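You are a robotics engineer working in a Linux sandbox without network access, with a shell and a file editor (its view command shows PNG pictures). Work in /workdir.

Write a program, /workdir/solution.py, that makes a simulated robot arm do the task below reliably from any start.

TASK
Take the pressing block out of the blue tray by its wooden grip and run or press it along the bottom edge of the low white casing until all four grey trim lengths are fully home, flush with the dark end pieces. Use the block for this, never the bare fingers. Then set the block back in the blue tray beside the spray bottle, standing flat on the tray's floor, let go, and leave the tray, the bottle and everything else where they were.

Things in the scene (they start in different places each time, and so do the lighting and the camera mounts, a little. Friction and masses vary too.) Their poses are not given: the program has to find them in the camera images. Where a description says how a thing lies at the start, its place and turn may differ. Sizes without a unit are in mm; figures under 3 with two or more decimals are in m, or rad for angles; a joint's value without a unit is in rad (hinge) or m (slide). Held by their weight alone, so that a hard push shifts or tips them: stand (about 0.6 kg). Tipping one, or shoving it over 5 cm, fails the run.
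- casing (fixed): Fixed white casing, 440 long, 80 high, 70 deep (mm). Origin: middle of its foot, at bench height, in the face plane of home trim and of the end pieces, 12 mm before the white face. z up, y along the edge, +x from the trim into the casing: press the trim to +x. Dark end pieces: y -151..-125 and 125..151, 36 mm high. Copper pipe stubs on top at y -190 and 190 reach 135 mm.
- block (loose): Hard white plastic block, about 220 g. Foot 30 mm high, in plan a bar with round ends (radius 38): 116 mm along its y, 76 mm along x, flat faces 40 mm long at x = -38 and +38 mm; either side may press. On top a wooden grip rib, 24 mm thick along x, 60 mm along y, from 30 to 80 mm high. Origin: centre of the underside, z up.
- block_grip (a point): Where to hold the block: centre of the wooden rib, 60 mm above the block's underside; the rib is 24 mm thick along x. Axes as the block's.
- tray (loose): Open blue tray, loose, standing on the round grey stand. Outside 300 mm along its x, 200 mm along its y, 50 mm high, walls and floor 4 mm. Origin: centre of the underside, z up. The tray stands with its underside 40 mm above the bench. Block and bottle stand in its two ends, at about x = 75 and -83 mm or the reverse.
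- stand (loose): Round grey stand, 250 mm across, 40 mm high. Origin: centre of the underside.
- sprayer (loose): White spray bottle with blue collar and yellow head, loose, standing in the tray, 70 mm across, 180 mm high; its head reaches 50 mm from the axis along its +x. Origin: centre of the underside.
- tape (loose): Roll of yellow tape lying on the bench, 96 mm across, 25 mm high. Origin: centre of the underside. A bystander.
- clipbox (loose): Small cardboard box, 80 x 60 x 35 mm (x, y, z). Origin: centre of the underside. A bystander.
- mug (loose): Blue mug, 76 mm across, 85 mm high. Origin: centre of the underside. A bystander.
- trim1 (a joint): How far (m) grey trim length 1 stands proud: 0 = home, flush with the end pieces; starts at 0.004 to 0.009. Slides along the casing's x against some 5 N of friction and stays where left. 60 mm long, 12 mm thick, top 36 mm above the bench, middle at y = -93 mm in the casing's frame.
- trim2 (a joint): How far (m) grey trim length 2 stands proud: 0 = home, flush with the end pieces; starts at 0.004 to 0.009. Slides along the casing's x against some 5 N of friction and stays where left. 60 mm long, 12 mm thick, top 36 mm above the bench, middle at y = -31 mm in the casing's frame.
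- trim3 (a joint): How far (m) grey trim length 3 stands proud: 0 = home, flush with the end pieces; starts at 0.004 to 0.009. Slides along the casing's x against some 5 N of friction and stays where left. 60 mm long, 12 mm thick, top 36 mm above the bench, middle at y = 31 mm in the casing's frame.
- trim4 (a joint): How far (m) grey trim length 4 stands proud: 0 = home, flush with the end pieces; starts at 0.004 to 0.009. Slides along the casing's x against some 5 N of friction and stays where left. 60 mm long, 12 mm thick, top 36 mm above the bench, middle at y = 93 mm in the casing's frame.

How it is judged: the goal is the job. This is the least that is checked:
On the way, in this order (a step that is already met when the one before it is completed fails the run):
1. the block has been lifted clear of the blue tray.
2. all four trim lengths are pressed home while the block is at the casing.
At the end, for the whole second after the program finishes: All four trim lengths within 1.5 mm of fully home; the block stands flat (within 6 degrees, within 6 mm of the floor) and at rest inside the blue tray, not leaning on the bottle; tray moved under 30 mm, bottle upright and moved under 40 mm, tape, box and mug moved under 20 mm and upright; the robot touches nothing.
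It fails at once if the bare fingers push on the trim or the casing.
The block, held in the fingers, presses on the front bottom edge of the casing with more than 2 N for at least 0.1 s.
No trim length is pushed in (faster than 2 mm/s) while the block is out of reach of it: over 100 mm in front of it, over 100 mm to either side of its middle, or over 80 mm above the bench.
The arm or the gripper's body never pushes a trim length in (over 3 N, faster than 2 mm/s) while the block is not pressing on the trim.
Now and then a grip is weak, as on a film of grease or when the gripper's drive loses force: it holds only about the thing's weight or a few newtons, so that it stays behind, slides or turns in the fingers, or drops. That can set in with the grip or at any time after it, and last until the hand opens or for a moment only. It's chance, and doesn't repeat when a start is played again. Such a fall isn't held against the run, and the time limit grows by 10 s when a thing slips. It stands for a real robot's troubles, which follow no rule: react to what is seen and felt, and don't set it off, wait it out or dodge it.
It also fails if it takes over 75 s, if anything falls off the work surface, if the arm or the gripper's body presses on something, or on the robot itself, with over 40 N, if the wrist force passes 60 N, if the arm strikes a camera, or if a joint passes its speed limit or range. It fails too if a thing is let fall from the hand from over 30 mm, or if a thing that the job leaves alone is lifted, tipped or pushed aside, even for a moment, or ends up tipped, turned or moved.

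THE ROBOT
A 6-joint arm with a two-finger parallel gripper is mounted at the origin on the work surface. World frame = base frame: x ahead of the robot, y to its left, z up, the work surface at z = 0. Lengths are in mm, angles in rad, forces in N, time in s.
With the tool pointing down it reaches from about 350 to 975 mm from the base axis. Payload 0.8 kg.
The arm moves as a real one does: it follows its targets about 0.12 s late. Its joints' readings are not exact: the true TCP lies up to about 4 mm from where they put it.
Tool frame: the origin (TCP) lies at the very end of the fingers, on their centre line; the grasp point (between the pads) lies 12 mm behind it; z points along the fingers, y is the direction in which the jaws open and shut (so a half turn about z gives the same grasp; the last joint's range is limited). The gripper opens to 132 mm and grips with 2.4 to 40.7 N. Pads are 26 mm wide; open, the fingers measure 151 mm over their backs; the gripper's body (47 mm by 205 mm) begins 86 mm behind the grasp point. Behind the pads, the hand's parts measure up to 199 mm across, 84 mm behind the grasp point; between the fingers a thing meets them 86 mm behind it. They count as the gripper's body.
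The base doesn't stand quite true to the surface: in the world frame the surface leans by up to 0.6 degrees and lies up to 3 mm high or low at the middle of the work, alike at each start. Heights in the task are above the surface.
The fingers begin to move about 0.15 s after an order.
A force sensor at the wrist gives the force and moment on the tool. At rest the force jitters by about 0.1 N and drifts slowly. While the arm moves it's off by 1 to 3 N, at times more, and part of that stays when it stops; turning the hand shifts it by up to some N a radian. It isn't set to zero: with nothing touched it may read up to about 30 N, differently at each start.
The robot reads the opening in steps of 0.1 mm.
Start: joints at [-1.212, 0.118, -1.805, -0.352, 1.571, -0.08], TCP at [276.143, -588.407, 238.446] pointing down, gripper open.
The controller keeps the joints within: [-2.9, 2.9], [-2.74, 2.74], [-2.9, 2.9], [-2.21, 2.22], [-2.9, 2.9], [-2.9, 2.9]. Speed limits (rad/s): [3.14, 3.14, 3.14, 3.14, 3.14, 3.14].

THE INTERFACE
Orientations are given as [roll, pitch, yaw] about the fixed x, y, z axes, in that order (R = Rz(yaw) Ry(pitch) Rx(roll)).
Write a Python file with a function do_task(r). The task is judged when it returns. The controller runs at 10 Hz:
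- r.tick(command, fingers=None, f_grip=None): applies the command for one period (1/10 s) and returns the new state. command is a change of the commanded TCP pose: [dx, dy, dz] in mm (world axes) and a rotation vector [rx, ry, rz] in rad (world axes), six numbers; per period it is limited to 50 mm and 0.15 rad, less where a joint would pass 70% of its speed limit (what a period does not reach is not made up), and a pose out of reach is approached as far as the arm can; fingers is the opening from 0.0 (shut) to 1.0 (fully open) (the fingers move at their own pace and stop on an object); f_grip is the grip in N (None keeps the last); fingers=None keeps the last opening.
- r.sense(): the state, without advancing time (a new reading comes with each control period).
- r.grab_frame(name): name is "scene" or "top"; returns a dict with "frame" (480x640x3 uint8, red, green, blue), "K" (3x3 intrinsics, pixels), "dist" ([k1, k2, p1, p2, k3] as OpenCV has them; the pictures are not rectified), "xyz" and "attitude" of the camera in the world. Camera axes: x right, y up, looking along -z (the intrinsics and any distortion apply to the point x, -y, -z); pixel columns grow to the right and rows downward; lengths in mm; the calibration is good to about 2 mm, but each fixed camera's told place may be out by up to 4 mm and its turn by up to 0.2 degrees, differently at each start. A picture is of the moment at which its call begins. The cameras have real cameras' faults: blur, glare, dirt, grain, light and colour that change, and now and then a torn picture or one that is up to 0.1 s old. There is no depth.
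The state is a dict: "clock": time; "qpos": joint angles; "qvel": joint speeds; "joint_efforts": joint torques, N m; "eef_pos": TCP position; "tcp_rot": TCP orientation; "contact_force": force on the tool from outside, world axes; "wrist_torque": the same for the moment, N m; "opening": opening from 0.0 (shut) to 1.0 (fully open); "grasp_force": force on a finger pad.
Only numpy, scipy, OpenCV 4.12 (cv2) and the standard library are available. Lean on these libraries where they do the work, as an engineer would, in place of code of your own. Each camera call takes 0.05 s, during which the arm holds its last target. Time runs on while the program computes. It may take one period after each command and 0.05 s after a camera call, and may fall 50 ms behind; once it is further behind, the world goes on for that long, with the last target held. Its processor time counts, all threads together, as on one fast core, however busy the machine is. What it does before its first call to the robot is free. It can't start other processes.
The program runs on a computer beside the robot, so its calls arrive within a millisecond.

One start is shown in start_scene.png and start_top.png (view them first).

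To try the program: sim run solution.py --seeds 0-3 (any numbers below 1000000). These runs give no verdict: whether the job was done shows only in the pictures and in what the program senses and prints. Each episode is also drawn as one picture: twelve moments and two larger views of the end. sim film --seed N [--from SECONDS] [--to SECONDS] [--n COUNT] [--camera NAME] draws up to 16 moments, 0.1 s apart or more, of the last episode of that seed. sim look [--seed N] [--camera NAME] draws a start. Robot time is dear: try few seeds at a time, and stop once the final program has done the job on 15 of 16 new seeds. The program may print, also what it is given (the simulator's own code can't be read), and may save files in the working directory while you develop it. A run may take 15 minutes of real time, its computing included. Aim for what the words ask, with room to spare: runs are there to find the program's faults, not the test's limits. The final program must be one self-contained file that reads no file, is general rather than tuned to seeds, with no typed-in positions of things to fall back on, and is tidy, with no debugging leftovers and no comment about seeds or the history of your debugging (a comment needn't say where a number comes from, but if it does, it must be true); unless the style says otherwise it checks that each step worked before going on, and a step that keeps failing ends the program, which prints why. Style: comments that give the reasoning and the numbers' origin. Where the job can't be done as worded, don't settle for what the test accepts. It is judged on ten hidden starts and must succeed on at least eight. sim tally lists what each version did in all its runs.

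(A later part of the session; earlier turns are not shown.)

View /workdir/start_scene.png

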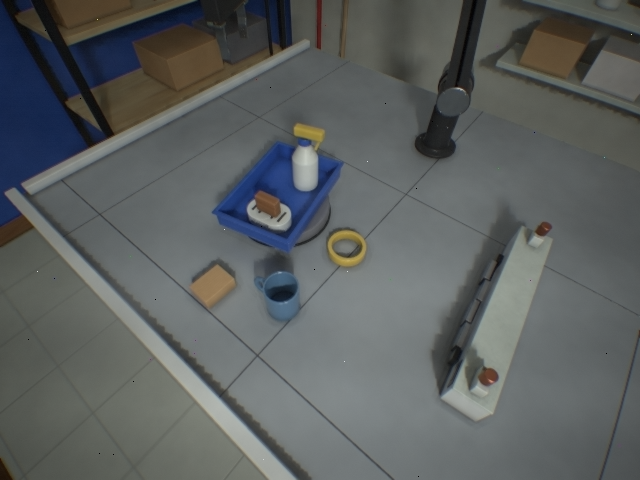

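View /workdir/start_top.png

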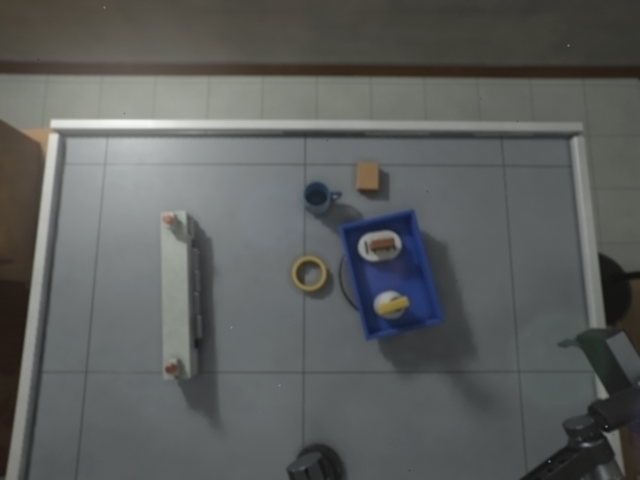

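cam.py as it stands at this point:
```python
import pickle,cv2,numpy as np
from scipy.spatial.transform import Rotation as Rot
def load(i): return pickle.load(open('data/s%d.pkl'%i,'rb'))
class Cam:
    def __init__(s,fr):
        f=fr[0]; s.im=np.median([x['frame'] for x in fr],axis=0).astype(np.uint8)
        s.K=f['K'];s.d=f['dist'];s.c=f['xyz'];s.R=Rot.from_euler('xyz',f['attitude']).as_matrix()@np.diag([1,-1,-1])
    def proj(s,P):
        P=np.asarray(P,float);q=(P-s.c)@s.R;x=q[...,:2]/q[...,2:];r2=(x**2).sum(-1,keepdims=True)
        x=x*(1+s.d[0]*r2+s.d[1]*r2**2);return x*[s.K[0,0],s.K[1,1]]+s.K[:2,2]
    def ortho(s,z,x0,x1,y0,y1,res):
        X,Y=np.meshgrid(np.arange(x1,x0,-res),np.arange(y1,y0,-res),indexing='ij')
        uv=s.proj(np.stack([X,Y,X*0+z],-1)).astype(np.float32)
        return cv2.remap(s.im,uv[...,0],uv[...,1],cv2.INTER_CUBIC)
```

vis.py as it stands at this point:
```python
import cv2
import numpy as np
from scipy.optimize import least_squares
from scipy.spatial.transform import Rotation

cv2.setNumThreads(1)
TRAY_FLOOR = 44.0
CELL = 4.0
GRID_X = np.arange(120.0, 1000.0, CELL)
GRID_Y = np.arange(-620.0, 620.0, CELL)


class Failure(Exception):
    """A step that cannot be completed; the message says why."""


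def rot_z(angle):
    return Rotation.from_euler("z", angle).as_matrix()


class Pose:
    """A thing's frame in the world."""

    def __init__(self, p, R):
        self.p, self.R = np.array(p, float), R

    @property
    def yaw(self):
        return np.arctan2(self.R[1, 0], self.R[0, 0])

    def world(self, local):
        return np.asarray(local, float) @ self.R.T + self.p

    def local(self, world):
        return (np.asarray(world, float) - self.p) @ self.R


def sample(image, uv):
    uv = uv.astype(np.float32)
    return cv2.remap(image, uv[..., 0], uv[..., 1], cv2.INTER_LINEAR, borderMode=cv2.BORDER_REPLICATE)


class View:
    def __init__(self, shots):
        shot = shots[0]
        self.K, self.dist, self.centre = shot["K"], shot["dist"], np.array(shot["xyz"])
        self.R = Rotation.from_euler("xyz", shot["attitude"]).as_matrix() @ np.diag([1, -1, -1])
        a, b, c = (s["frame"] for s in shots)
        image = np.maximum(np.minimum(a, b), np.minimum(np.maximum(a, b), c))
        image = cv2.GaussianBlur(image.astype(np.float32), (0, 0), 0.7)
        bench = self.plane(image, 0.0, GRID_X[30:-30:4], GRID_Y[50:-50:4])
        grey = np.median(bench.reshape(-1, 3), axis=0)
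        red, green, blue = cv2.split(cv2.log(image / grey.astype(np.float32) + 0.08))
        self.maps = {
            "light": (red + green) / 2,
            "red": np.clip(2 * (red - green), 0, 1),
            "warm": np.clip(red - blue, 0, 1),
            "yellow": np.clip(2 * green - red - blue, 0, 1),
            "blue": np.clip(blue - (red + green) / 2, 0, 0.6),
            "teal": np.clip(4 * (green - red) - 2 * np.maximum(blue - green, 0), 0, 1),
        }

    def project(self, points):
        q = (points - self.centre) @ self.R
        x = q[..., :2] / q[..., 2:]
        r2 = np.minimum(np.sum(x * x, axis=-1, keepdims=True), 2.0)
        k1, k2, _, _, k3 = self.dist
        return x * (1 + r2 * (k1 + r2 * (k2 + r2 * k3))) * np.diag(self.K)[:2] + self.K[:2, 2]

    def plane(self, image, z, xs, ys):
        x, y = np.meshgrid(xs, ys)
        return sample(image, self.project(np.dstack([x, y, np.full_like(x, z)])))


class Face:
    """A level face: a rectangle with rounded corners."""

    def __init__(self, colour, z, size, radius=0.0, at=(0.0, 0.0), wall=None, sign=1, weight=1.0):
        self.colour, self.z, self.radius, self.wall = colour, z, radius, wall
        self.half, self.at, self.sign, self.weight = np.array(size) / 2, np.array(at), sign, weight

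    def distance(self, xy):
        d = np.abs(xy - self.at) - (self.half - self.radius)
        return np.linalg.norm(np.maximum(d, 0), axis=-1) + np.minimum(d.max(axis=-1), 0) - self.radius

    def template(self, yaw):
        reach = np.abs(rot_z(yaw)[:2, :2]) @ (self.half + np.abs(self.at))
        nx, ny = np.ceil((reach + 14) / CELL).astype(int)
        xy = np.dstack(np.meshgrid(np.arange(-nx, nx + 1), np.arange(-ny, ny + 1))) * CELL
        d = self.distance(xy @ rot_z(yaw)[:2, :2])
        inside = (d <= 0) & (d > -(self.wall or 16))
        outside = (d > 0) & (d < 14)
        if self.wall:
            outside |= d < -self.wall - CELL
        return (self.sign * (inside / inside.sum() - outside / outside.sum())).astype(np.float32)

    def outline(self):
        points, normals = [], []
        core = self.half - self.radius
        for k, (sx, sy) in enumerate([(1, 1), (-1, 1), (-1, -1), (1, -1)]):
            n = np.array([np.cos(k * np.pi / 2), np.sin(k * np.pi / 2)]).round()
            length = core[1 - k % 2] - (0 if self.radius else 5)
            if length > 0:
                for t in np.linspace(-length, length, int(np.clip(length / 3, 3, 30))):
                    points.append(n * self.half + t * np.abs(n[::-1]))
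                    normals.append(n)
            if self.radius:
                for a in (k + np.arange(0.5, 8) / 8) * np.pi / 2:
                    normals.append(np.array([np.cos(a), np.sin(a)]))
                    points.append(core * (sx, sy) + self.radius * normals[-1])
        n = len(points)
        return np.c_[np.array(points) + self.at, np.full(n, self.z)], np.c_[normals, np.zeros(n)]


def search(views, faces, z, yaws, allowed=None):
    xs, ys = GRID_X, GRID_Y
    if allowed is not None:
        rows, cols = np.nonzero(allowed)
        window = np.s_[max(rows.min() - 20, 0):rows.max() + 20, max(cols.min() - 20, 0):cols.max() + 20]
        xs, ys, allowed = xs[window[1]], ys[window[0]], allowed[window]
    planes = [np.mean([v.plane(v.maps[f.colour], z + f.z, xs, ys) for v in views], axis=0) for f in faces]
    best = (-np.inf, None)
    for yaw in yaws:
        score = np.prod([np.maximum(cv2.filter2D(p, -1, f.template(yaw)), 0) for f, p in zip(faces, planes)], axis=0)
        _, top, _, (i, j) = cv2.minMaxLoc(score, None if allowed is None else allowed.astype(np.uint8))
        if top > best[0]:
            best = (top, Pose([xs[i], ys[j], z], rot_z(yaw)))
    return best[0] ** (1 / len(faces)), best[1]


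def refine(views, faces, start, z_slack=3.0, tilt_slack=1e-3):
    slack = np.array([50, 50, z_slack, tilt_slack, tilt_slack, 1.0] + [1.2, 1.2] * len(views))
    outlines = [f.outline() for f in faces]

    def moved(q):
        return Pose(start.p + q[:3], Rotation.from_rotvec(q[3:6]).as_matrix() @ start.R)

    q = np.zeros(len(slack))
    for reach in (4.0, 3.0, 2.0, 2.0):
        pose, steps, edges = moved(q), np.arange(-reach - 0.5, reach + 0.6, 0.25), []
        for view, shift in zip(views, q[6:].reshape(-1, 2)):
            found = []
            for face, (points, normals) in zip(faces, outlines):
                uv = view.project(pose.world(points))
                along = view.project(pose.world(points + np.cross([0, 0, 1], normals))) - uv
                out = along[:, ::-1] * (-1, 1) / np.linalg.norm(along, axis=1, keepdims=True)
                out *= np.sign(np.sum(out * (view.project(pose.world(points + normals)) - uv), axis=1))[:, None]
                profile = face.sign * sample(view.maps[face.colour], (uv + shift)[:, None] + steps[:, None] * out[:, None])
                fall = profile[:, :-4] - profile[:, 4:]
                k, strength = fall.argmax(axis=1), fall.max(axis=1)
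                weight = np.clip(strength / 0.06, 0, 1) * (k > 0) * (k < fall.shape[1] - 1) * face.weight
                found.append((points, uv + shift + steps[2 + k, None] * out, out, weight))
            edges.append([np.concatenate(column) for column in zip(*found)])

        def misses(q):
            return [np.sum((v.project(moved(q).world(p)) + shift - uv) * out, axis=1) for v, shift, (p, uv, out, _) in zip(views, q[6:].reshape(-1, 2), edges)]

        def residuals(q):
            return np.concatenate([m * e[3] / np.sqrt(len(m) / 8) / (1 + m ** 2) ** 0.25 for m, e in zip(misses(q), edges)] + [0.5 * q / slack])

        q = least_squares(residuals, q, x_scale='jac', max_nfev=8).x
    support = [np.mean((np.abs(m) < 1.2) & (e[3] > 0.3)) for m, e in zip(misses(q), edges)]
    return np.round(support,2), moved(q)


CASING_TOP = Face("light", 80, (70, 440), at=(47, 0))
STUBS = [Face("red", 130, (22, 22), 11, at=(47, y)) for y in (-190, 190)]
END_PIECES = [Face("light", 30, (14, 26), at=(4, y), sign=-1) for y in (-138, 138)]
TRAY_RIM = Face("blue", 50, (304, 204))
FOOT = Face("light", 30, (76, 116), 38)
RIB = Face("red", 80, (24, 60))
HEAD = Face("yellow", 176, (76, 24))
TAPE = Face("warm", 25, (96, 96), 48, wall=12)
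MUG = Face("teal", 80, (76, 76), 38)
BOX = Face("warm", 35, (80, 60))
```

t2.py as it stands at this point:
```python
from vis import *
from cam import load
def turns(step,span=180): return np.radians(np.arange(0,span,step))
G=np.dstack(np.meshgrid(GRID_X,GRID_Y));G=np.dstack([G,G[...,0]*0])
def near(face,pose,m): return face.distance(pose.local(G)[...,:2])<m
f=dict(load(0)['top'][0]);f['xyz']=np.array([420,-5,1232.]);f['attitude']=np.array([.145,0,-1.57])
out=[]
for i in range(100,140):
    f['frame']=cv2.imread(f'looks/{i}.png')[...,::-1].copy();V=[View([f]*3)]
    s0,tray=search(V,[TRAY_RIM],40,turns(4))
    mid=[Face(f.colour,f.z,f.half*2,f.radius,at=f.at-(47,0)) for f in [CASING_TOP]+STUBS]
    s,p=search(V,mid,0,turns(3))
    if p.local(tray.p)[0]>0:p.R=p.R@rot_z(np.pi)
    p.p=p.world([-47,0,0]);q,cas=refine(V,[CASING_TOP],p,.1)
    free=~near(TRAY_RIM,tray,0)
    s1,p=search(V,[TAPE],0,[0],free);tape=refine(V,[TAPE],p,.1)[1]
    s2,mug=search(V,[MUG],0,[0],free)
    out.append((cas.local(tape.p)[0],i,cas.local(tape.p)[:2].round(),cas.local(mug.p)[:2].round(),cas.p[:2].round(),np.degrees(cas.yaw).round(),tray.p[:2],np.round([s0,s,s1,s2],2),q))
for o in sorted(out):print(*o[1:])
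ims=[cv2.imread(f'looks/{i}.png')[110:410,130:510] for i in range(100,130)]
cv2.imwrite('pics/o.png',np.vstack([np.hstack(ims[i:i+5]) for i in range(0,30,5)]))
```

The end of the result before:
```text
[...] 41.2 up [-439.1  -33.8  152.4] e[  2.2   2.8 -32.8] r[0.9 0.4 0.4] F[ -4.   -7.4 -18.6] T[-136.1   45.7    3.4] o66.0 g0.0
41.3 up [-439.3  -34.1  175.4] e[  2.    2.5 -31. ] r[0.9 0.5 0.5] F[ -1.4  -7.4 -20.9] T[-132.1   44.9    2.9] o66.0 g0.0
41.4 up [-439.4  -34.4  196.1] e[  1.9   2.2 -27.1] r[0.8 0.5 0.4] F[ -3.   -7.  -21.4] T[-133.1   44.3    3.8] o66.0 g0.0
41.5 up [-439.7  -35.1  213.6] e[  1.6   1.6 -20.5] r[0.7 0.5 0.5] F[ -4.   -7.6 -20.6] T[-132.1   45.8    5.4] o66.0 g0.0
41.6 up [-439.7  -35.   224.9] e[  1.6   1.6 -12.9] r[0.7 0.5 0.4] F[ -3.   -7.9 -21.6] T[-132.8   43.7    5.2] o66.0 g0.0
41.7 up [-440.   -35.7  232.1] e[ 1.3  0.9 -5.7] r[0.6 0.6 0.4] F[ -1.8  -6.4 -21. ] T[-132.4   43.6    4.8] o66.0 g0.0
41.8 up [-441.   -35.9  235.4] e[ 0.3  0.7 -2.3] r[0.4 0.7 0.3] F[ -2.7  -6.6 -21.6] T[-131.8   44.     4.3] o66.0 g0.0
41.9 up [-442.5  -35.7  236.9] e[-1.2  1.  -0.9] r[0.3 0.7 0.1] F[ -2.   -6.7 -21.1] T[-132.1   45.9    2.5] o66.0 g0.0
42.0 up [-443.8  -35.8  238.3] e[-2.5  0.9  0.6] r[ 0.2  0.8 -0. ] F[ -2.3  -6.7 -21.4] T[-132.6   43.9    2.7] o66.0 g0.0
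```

View /workdir/pics/film_13_2.png

```bash
cd /workdir; python3 - <<'E'
s=open('vis.py').read()
s=s.replace("wall=None, sign=1, weight=1.0):","wall=None, sign=1, weight=1.0, depth=0.0):\n        self.depth=depth")
s=s.replace('''                uv = view.project(pose.world(points))
''','''                facing = normals @ pose.local(view.centre) > 0
                points = points - np.outer(facing, [0, 0, face.depth])
                uv = view.project(pose.world(points))
''')
open('vis.py','w').write(s)
E
cat > t3.py <<'E'
from vis import *
from cam import load
def turns(step,span=180): return np.radians(np.arange(0,span,step))
G=np.dstack(np.meshgrid(GRID_X,GRID_Y));G=np.dstack([G,G[...,0]*0])
def near(face,pose,m): return face.distance(pose.local(G)[...,:2])<m
T=[]
M={'a':[FOOT,RIB],'b':[FOOT,Face('red',80,(24,60),depth=50)],'c':[Face('light',30,(76,116),38,depth=30),Face('red',80,(24,60),depth=50)],'d':[FOOT]}
for i in range(12):
    d=load(i);V=[View(d[n][:3]) for n in('top','scene')]
    s,tray=search(V,[TRAY_RIM],40,turns(4))
    s,p=search(V,[FOOT,RIB],44,turns(4),near(TRAY_RIM,tray,-20))
    dg=lambda q:round((np.degrees(q.yaw)+90)%180-90)
    print(i,p.p[:2],dg(p),end=' | ')
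    for k,m in M.items():
        q,b=refine(V,m,p);print(k,q,(b.p-p.p).round(),dg(b),[dg(refine([v],m,p)[1]) for v in V],end=' | ')
    print()
    b=refine(V,M['b'],p)[1];row=[]
    for v,n in zip(V,('top','scene')):
        c=np.round(v.project(b.world([0,0,40]))).astype(int)-35
        im=cv2.resize(d[n][0]['frame'][c[1]:c[1]+70,c[0]:c[0]+70],None,fx=5,fy=5,interpolation=cv2.INTER_CUBIC)
        for f in M['b']:
            for u in v.project(b.world(f.outline()[0])): cv2.circle(im,tuple(np.round((u-c)*5+2).astype(int).tolist()),1,(255,0,0),-1)
        row.append(im)
    T.append(np.hstack(row))
cv2.imwrite('pics/o.png',np.vstack([np.hstack(T[i:i+3]) for i in range(0,12,3)])[...,::-1])
E
python3 t3.py
```

View /workdir/pics/o.png

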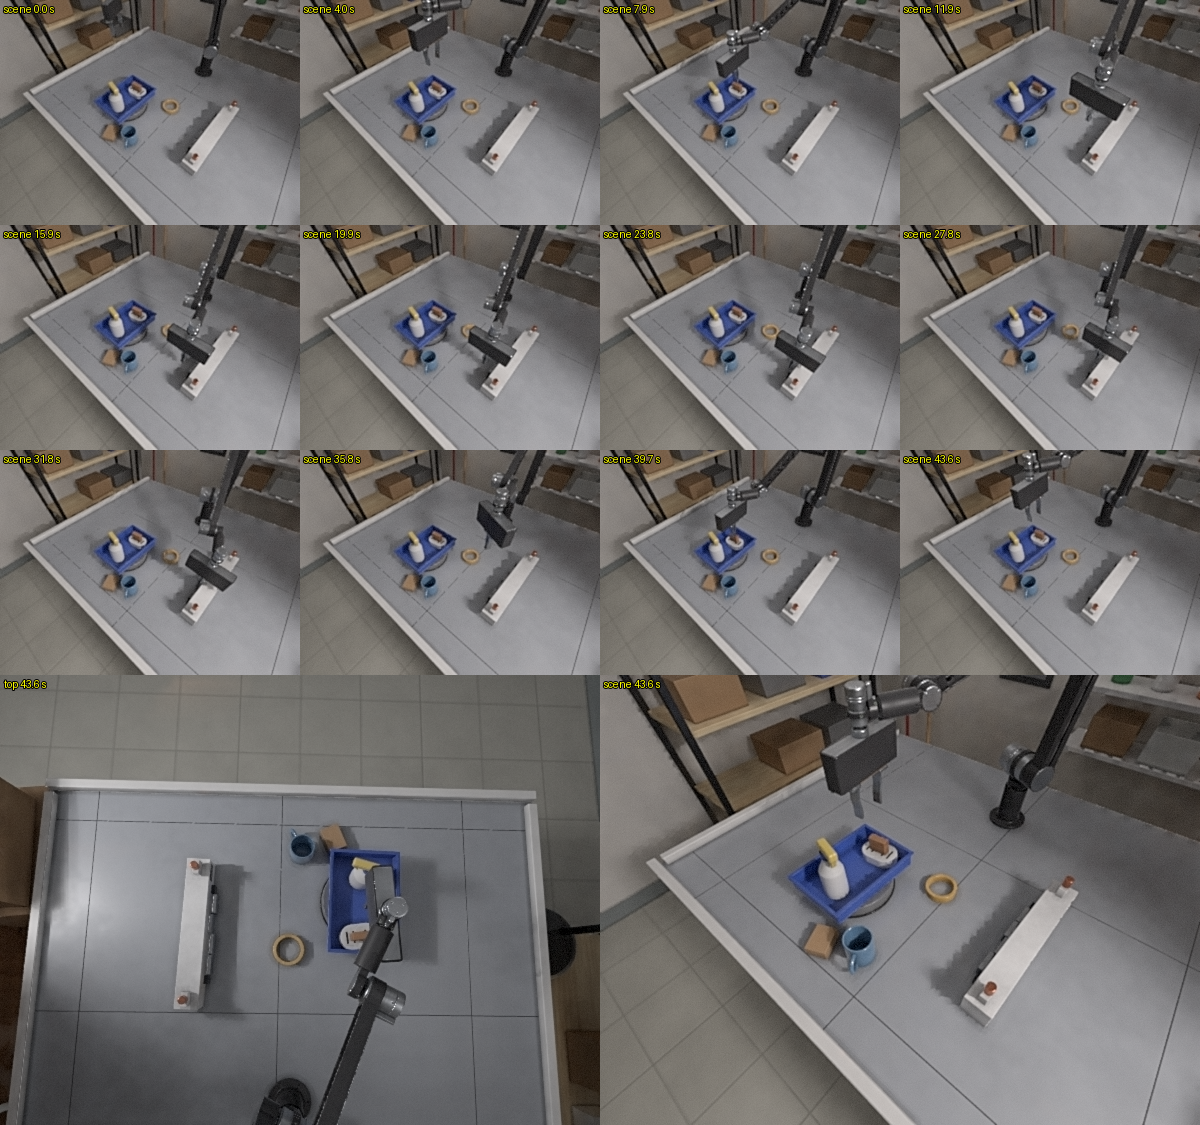

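```text
0 [ 452. -248.] -20 | a [0.8  0.74] [-2.  1.  4.] -19 [-20, -18] | b [0.62 0.85] [-2.  1.  4.] -19 [-20, -19] | c [0.74 0.89] [-2. -2.  3.] -20 [-22, -18] | d [0.84 0.84] [-1.  1.  4.] -19 [-20, -18] | 
1 [ 596. -152.] 16 | a [0.64 0.59] [-1. -2. -2.] 15 [11, 18] | b [0.5  0.61] [2. 1. 0.] 13 [19, 14] | c [0.62 0.55] [ 1. -2.  1.] 7 [8, 6] | d [0.57 0.64] [3. 2. 1.] 15 [18, 20] | 
2 [ 516. -192.] 4 | a [0.56 0.68] [-3. -2.  1.] 4 [3, 6] | b [0.52 0.73] [-3. -1.  1.] 5 [5, 4] | c [0.48 0.76] [-3. -4.  1.] 2 [3, 2] | d [0.55 0.7 ] [1. 1. 2.] 7 [7, 6] | 
3 [ 640. -216.] 24 | a [0.65 0.62] [-3.  1. -1.] 20 [16, 23] | b [0.5 0.7] [0. 3. 1.] 23 [18, 22] | c [0.64 0.7 ] [-1. -0.  1.] 20 [19, 20] | d [0.5  0.73] [1. 4. 2.] 23 [28, 23] | 
4 [ 628. -184.] -4 | a [0.62 0.73] [-1. -4. -1.] -2 [0, -5] | b [0.5  0.74] [-1. -4. -1.] -2 [0, -3] | c [0.67 0.58] [ 1. -3.  1.] -6 [-7, -5] | d [0.48 0.82] [3. 1. 2.] -5 [-1, -4] | 
5 [ 396. -276.] -12 | a [0.62 0.71] [1. 3. 1.] -16 [-21, -12] | b [0.59 0.7 ] [2. 3. 1.] -14 [-19, -14] | c [0.74 0.65] [-0. -1.  1.] -17 [-18, -16] | d [0.52 0.68] [2. 2. 2.] -13 [-15, -12] | 
6 [ 516. -192.] 16 | a [0.67 0.68] [ 3. -2.  1.] 17 [16, 19] | b [0.61 0.73] [ 4. -2.  1.] 17 [15, 19] | c [0.68 0.76] [ 3. -2.  1.] 16 [16, 16] | d [0.48 0.77] [4. 1. 1.] 20 [12, 19] | 
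7 [ 648. -192.] 16 | a [0.64 0.77] [-1. -1. -1.] 11 [9, 12] | b [0.53 0.76] [-1. -1. -0.] 11 [13, 12] | c [0.61 0.74] [ 1. -2.  1.] 10 [9, 10] | d [0.55 0.77] [3. 1. 2.] 13 [18, 13] | 
8 [ 692. -208.] 16 | a [0.64 0.73] [-2.  2. -1.] 9 [6, 10] | b [0.45 0.79] [1. 3. 1.] 11 [12, 9] | c [0.67 0.82] [-0. -3.  1.] 4 [3, 7] | d [0.55 0.73] [1. 3. 1.] 11 [16, 9] | 
9 [ 484. -312.] 4 | a [0.67 0.67] [-2. -1.  2.] 4 [1, 7] | b [0.58 0.79] [-2. -2.  2.] 5 [2, 6] | c [0.74 0.77] [-2. -5.  1.] 4 [3, 5] | d [0.52 0.77] [ 0. -0.  3.] 7 [4, 8] | 
10 [ 652. -176.] 16 | a [0.68 0.71] [-3. -1. -0.] 19 [17, 21] | b [0.45 0.74] [-2. -1.  0.] 20 [18, 21] | c [0.73 0.79] [-2. -3.  0.] 18 [16, 19] | d [0.52 0.8 ] [0. 2. 2.] 22 [13, 21] | 
11 [ 560. -128.] 16 | a [0.7  0.68] [-3. -3. -0.] 19 [17, 19] | b [0.71 0.7 ] [-2. -3.  0.] 18 [17, 19] | c [0.83 0.7 ] [-3. -3.  0.] 15 [15, 15] | d [0.64 0.75] [-1. -1.  2.] 19 [18, 19] |
```

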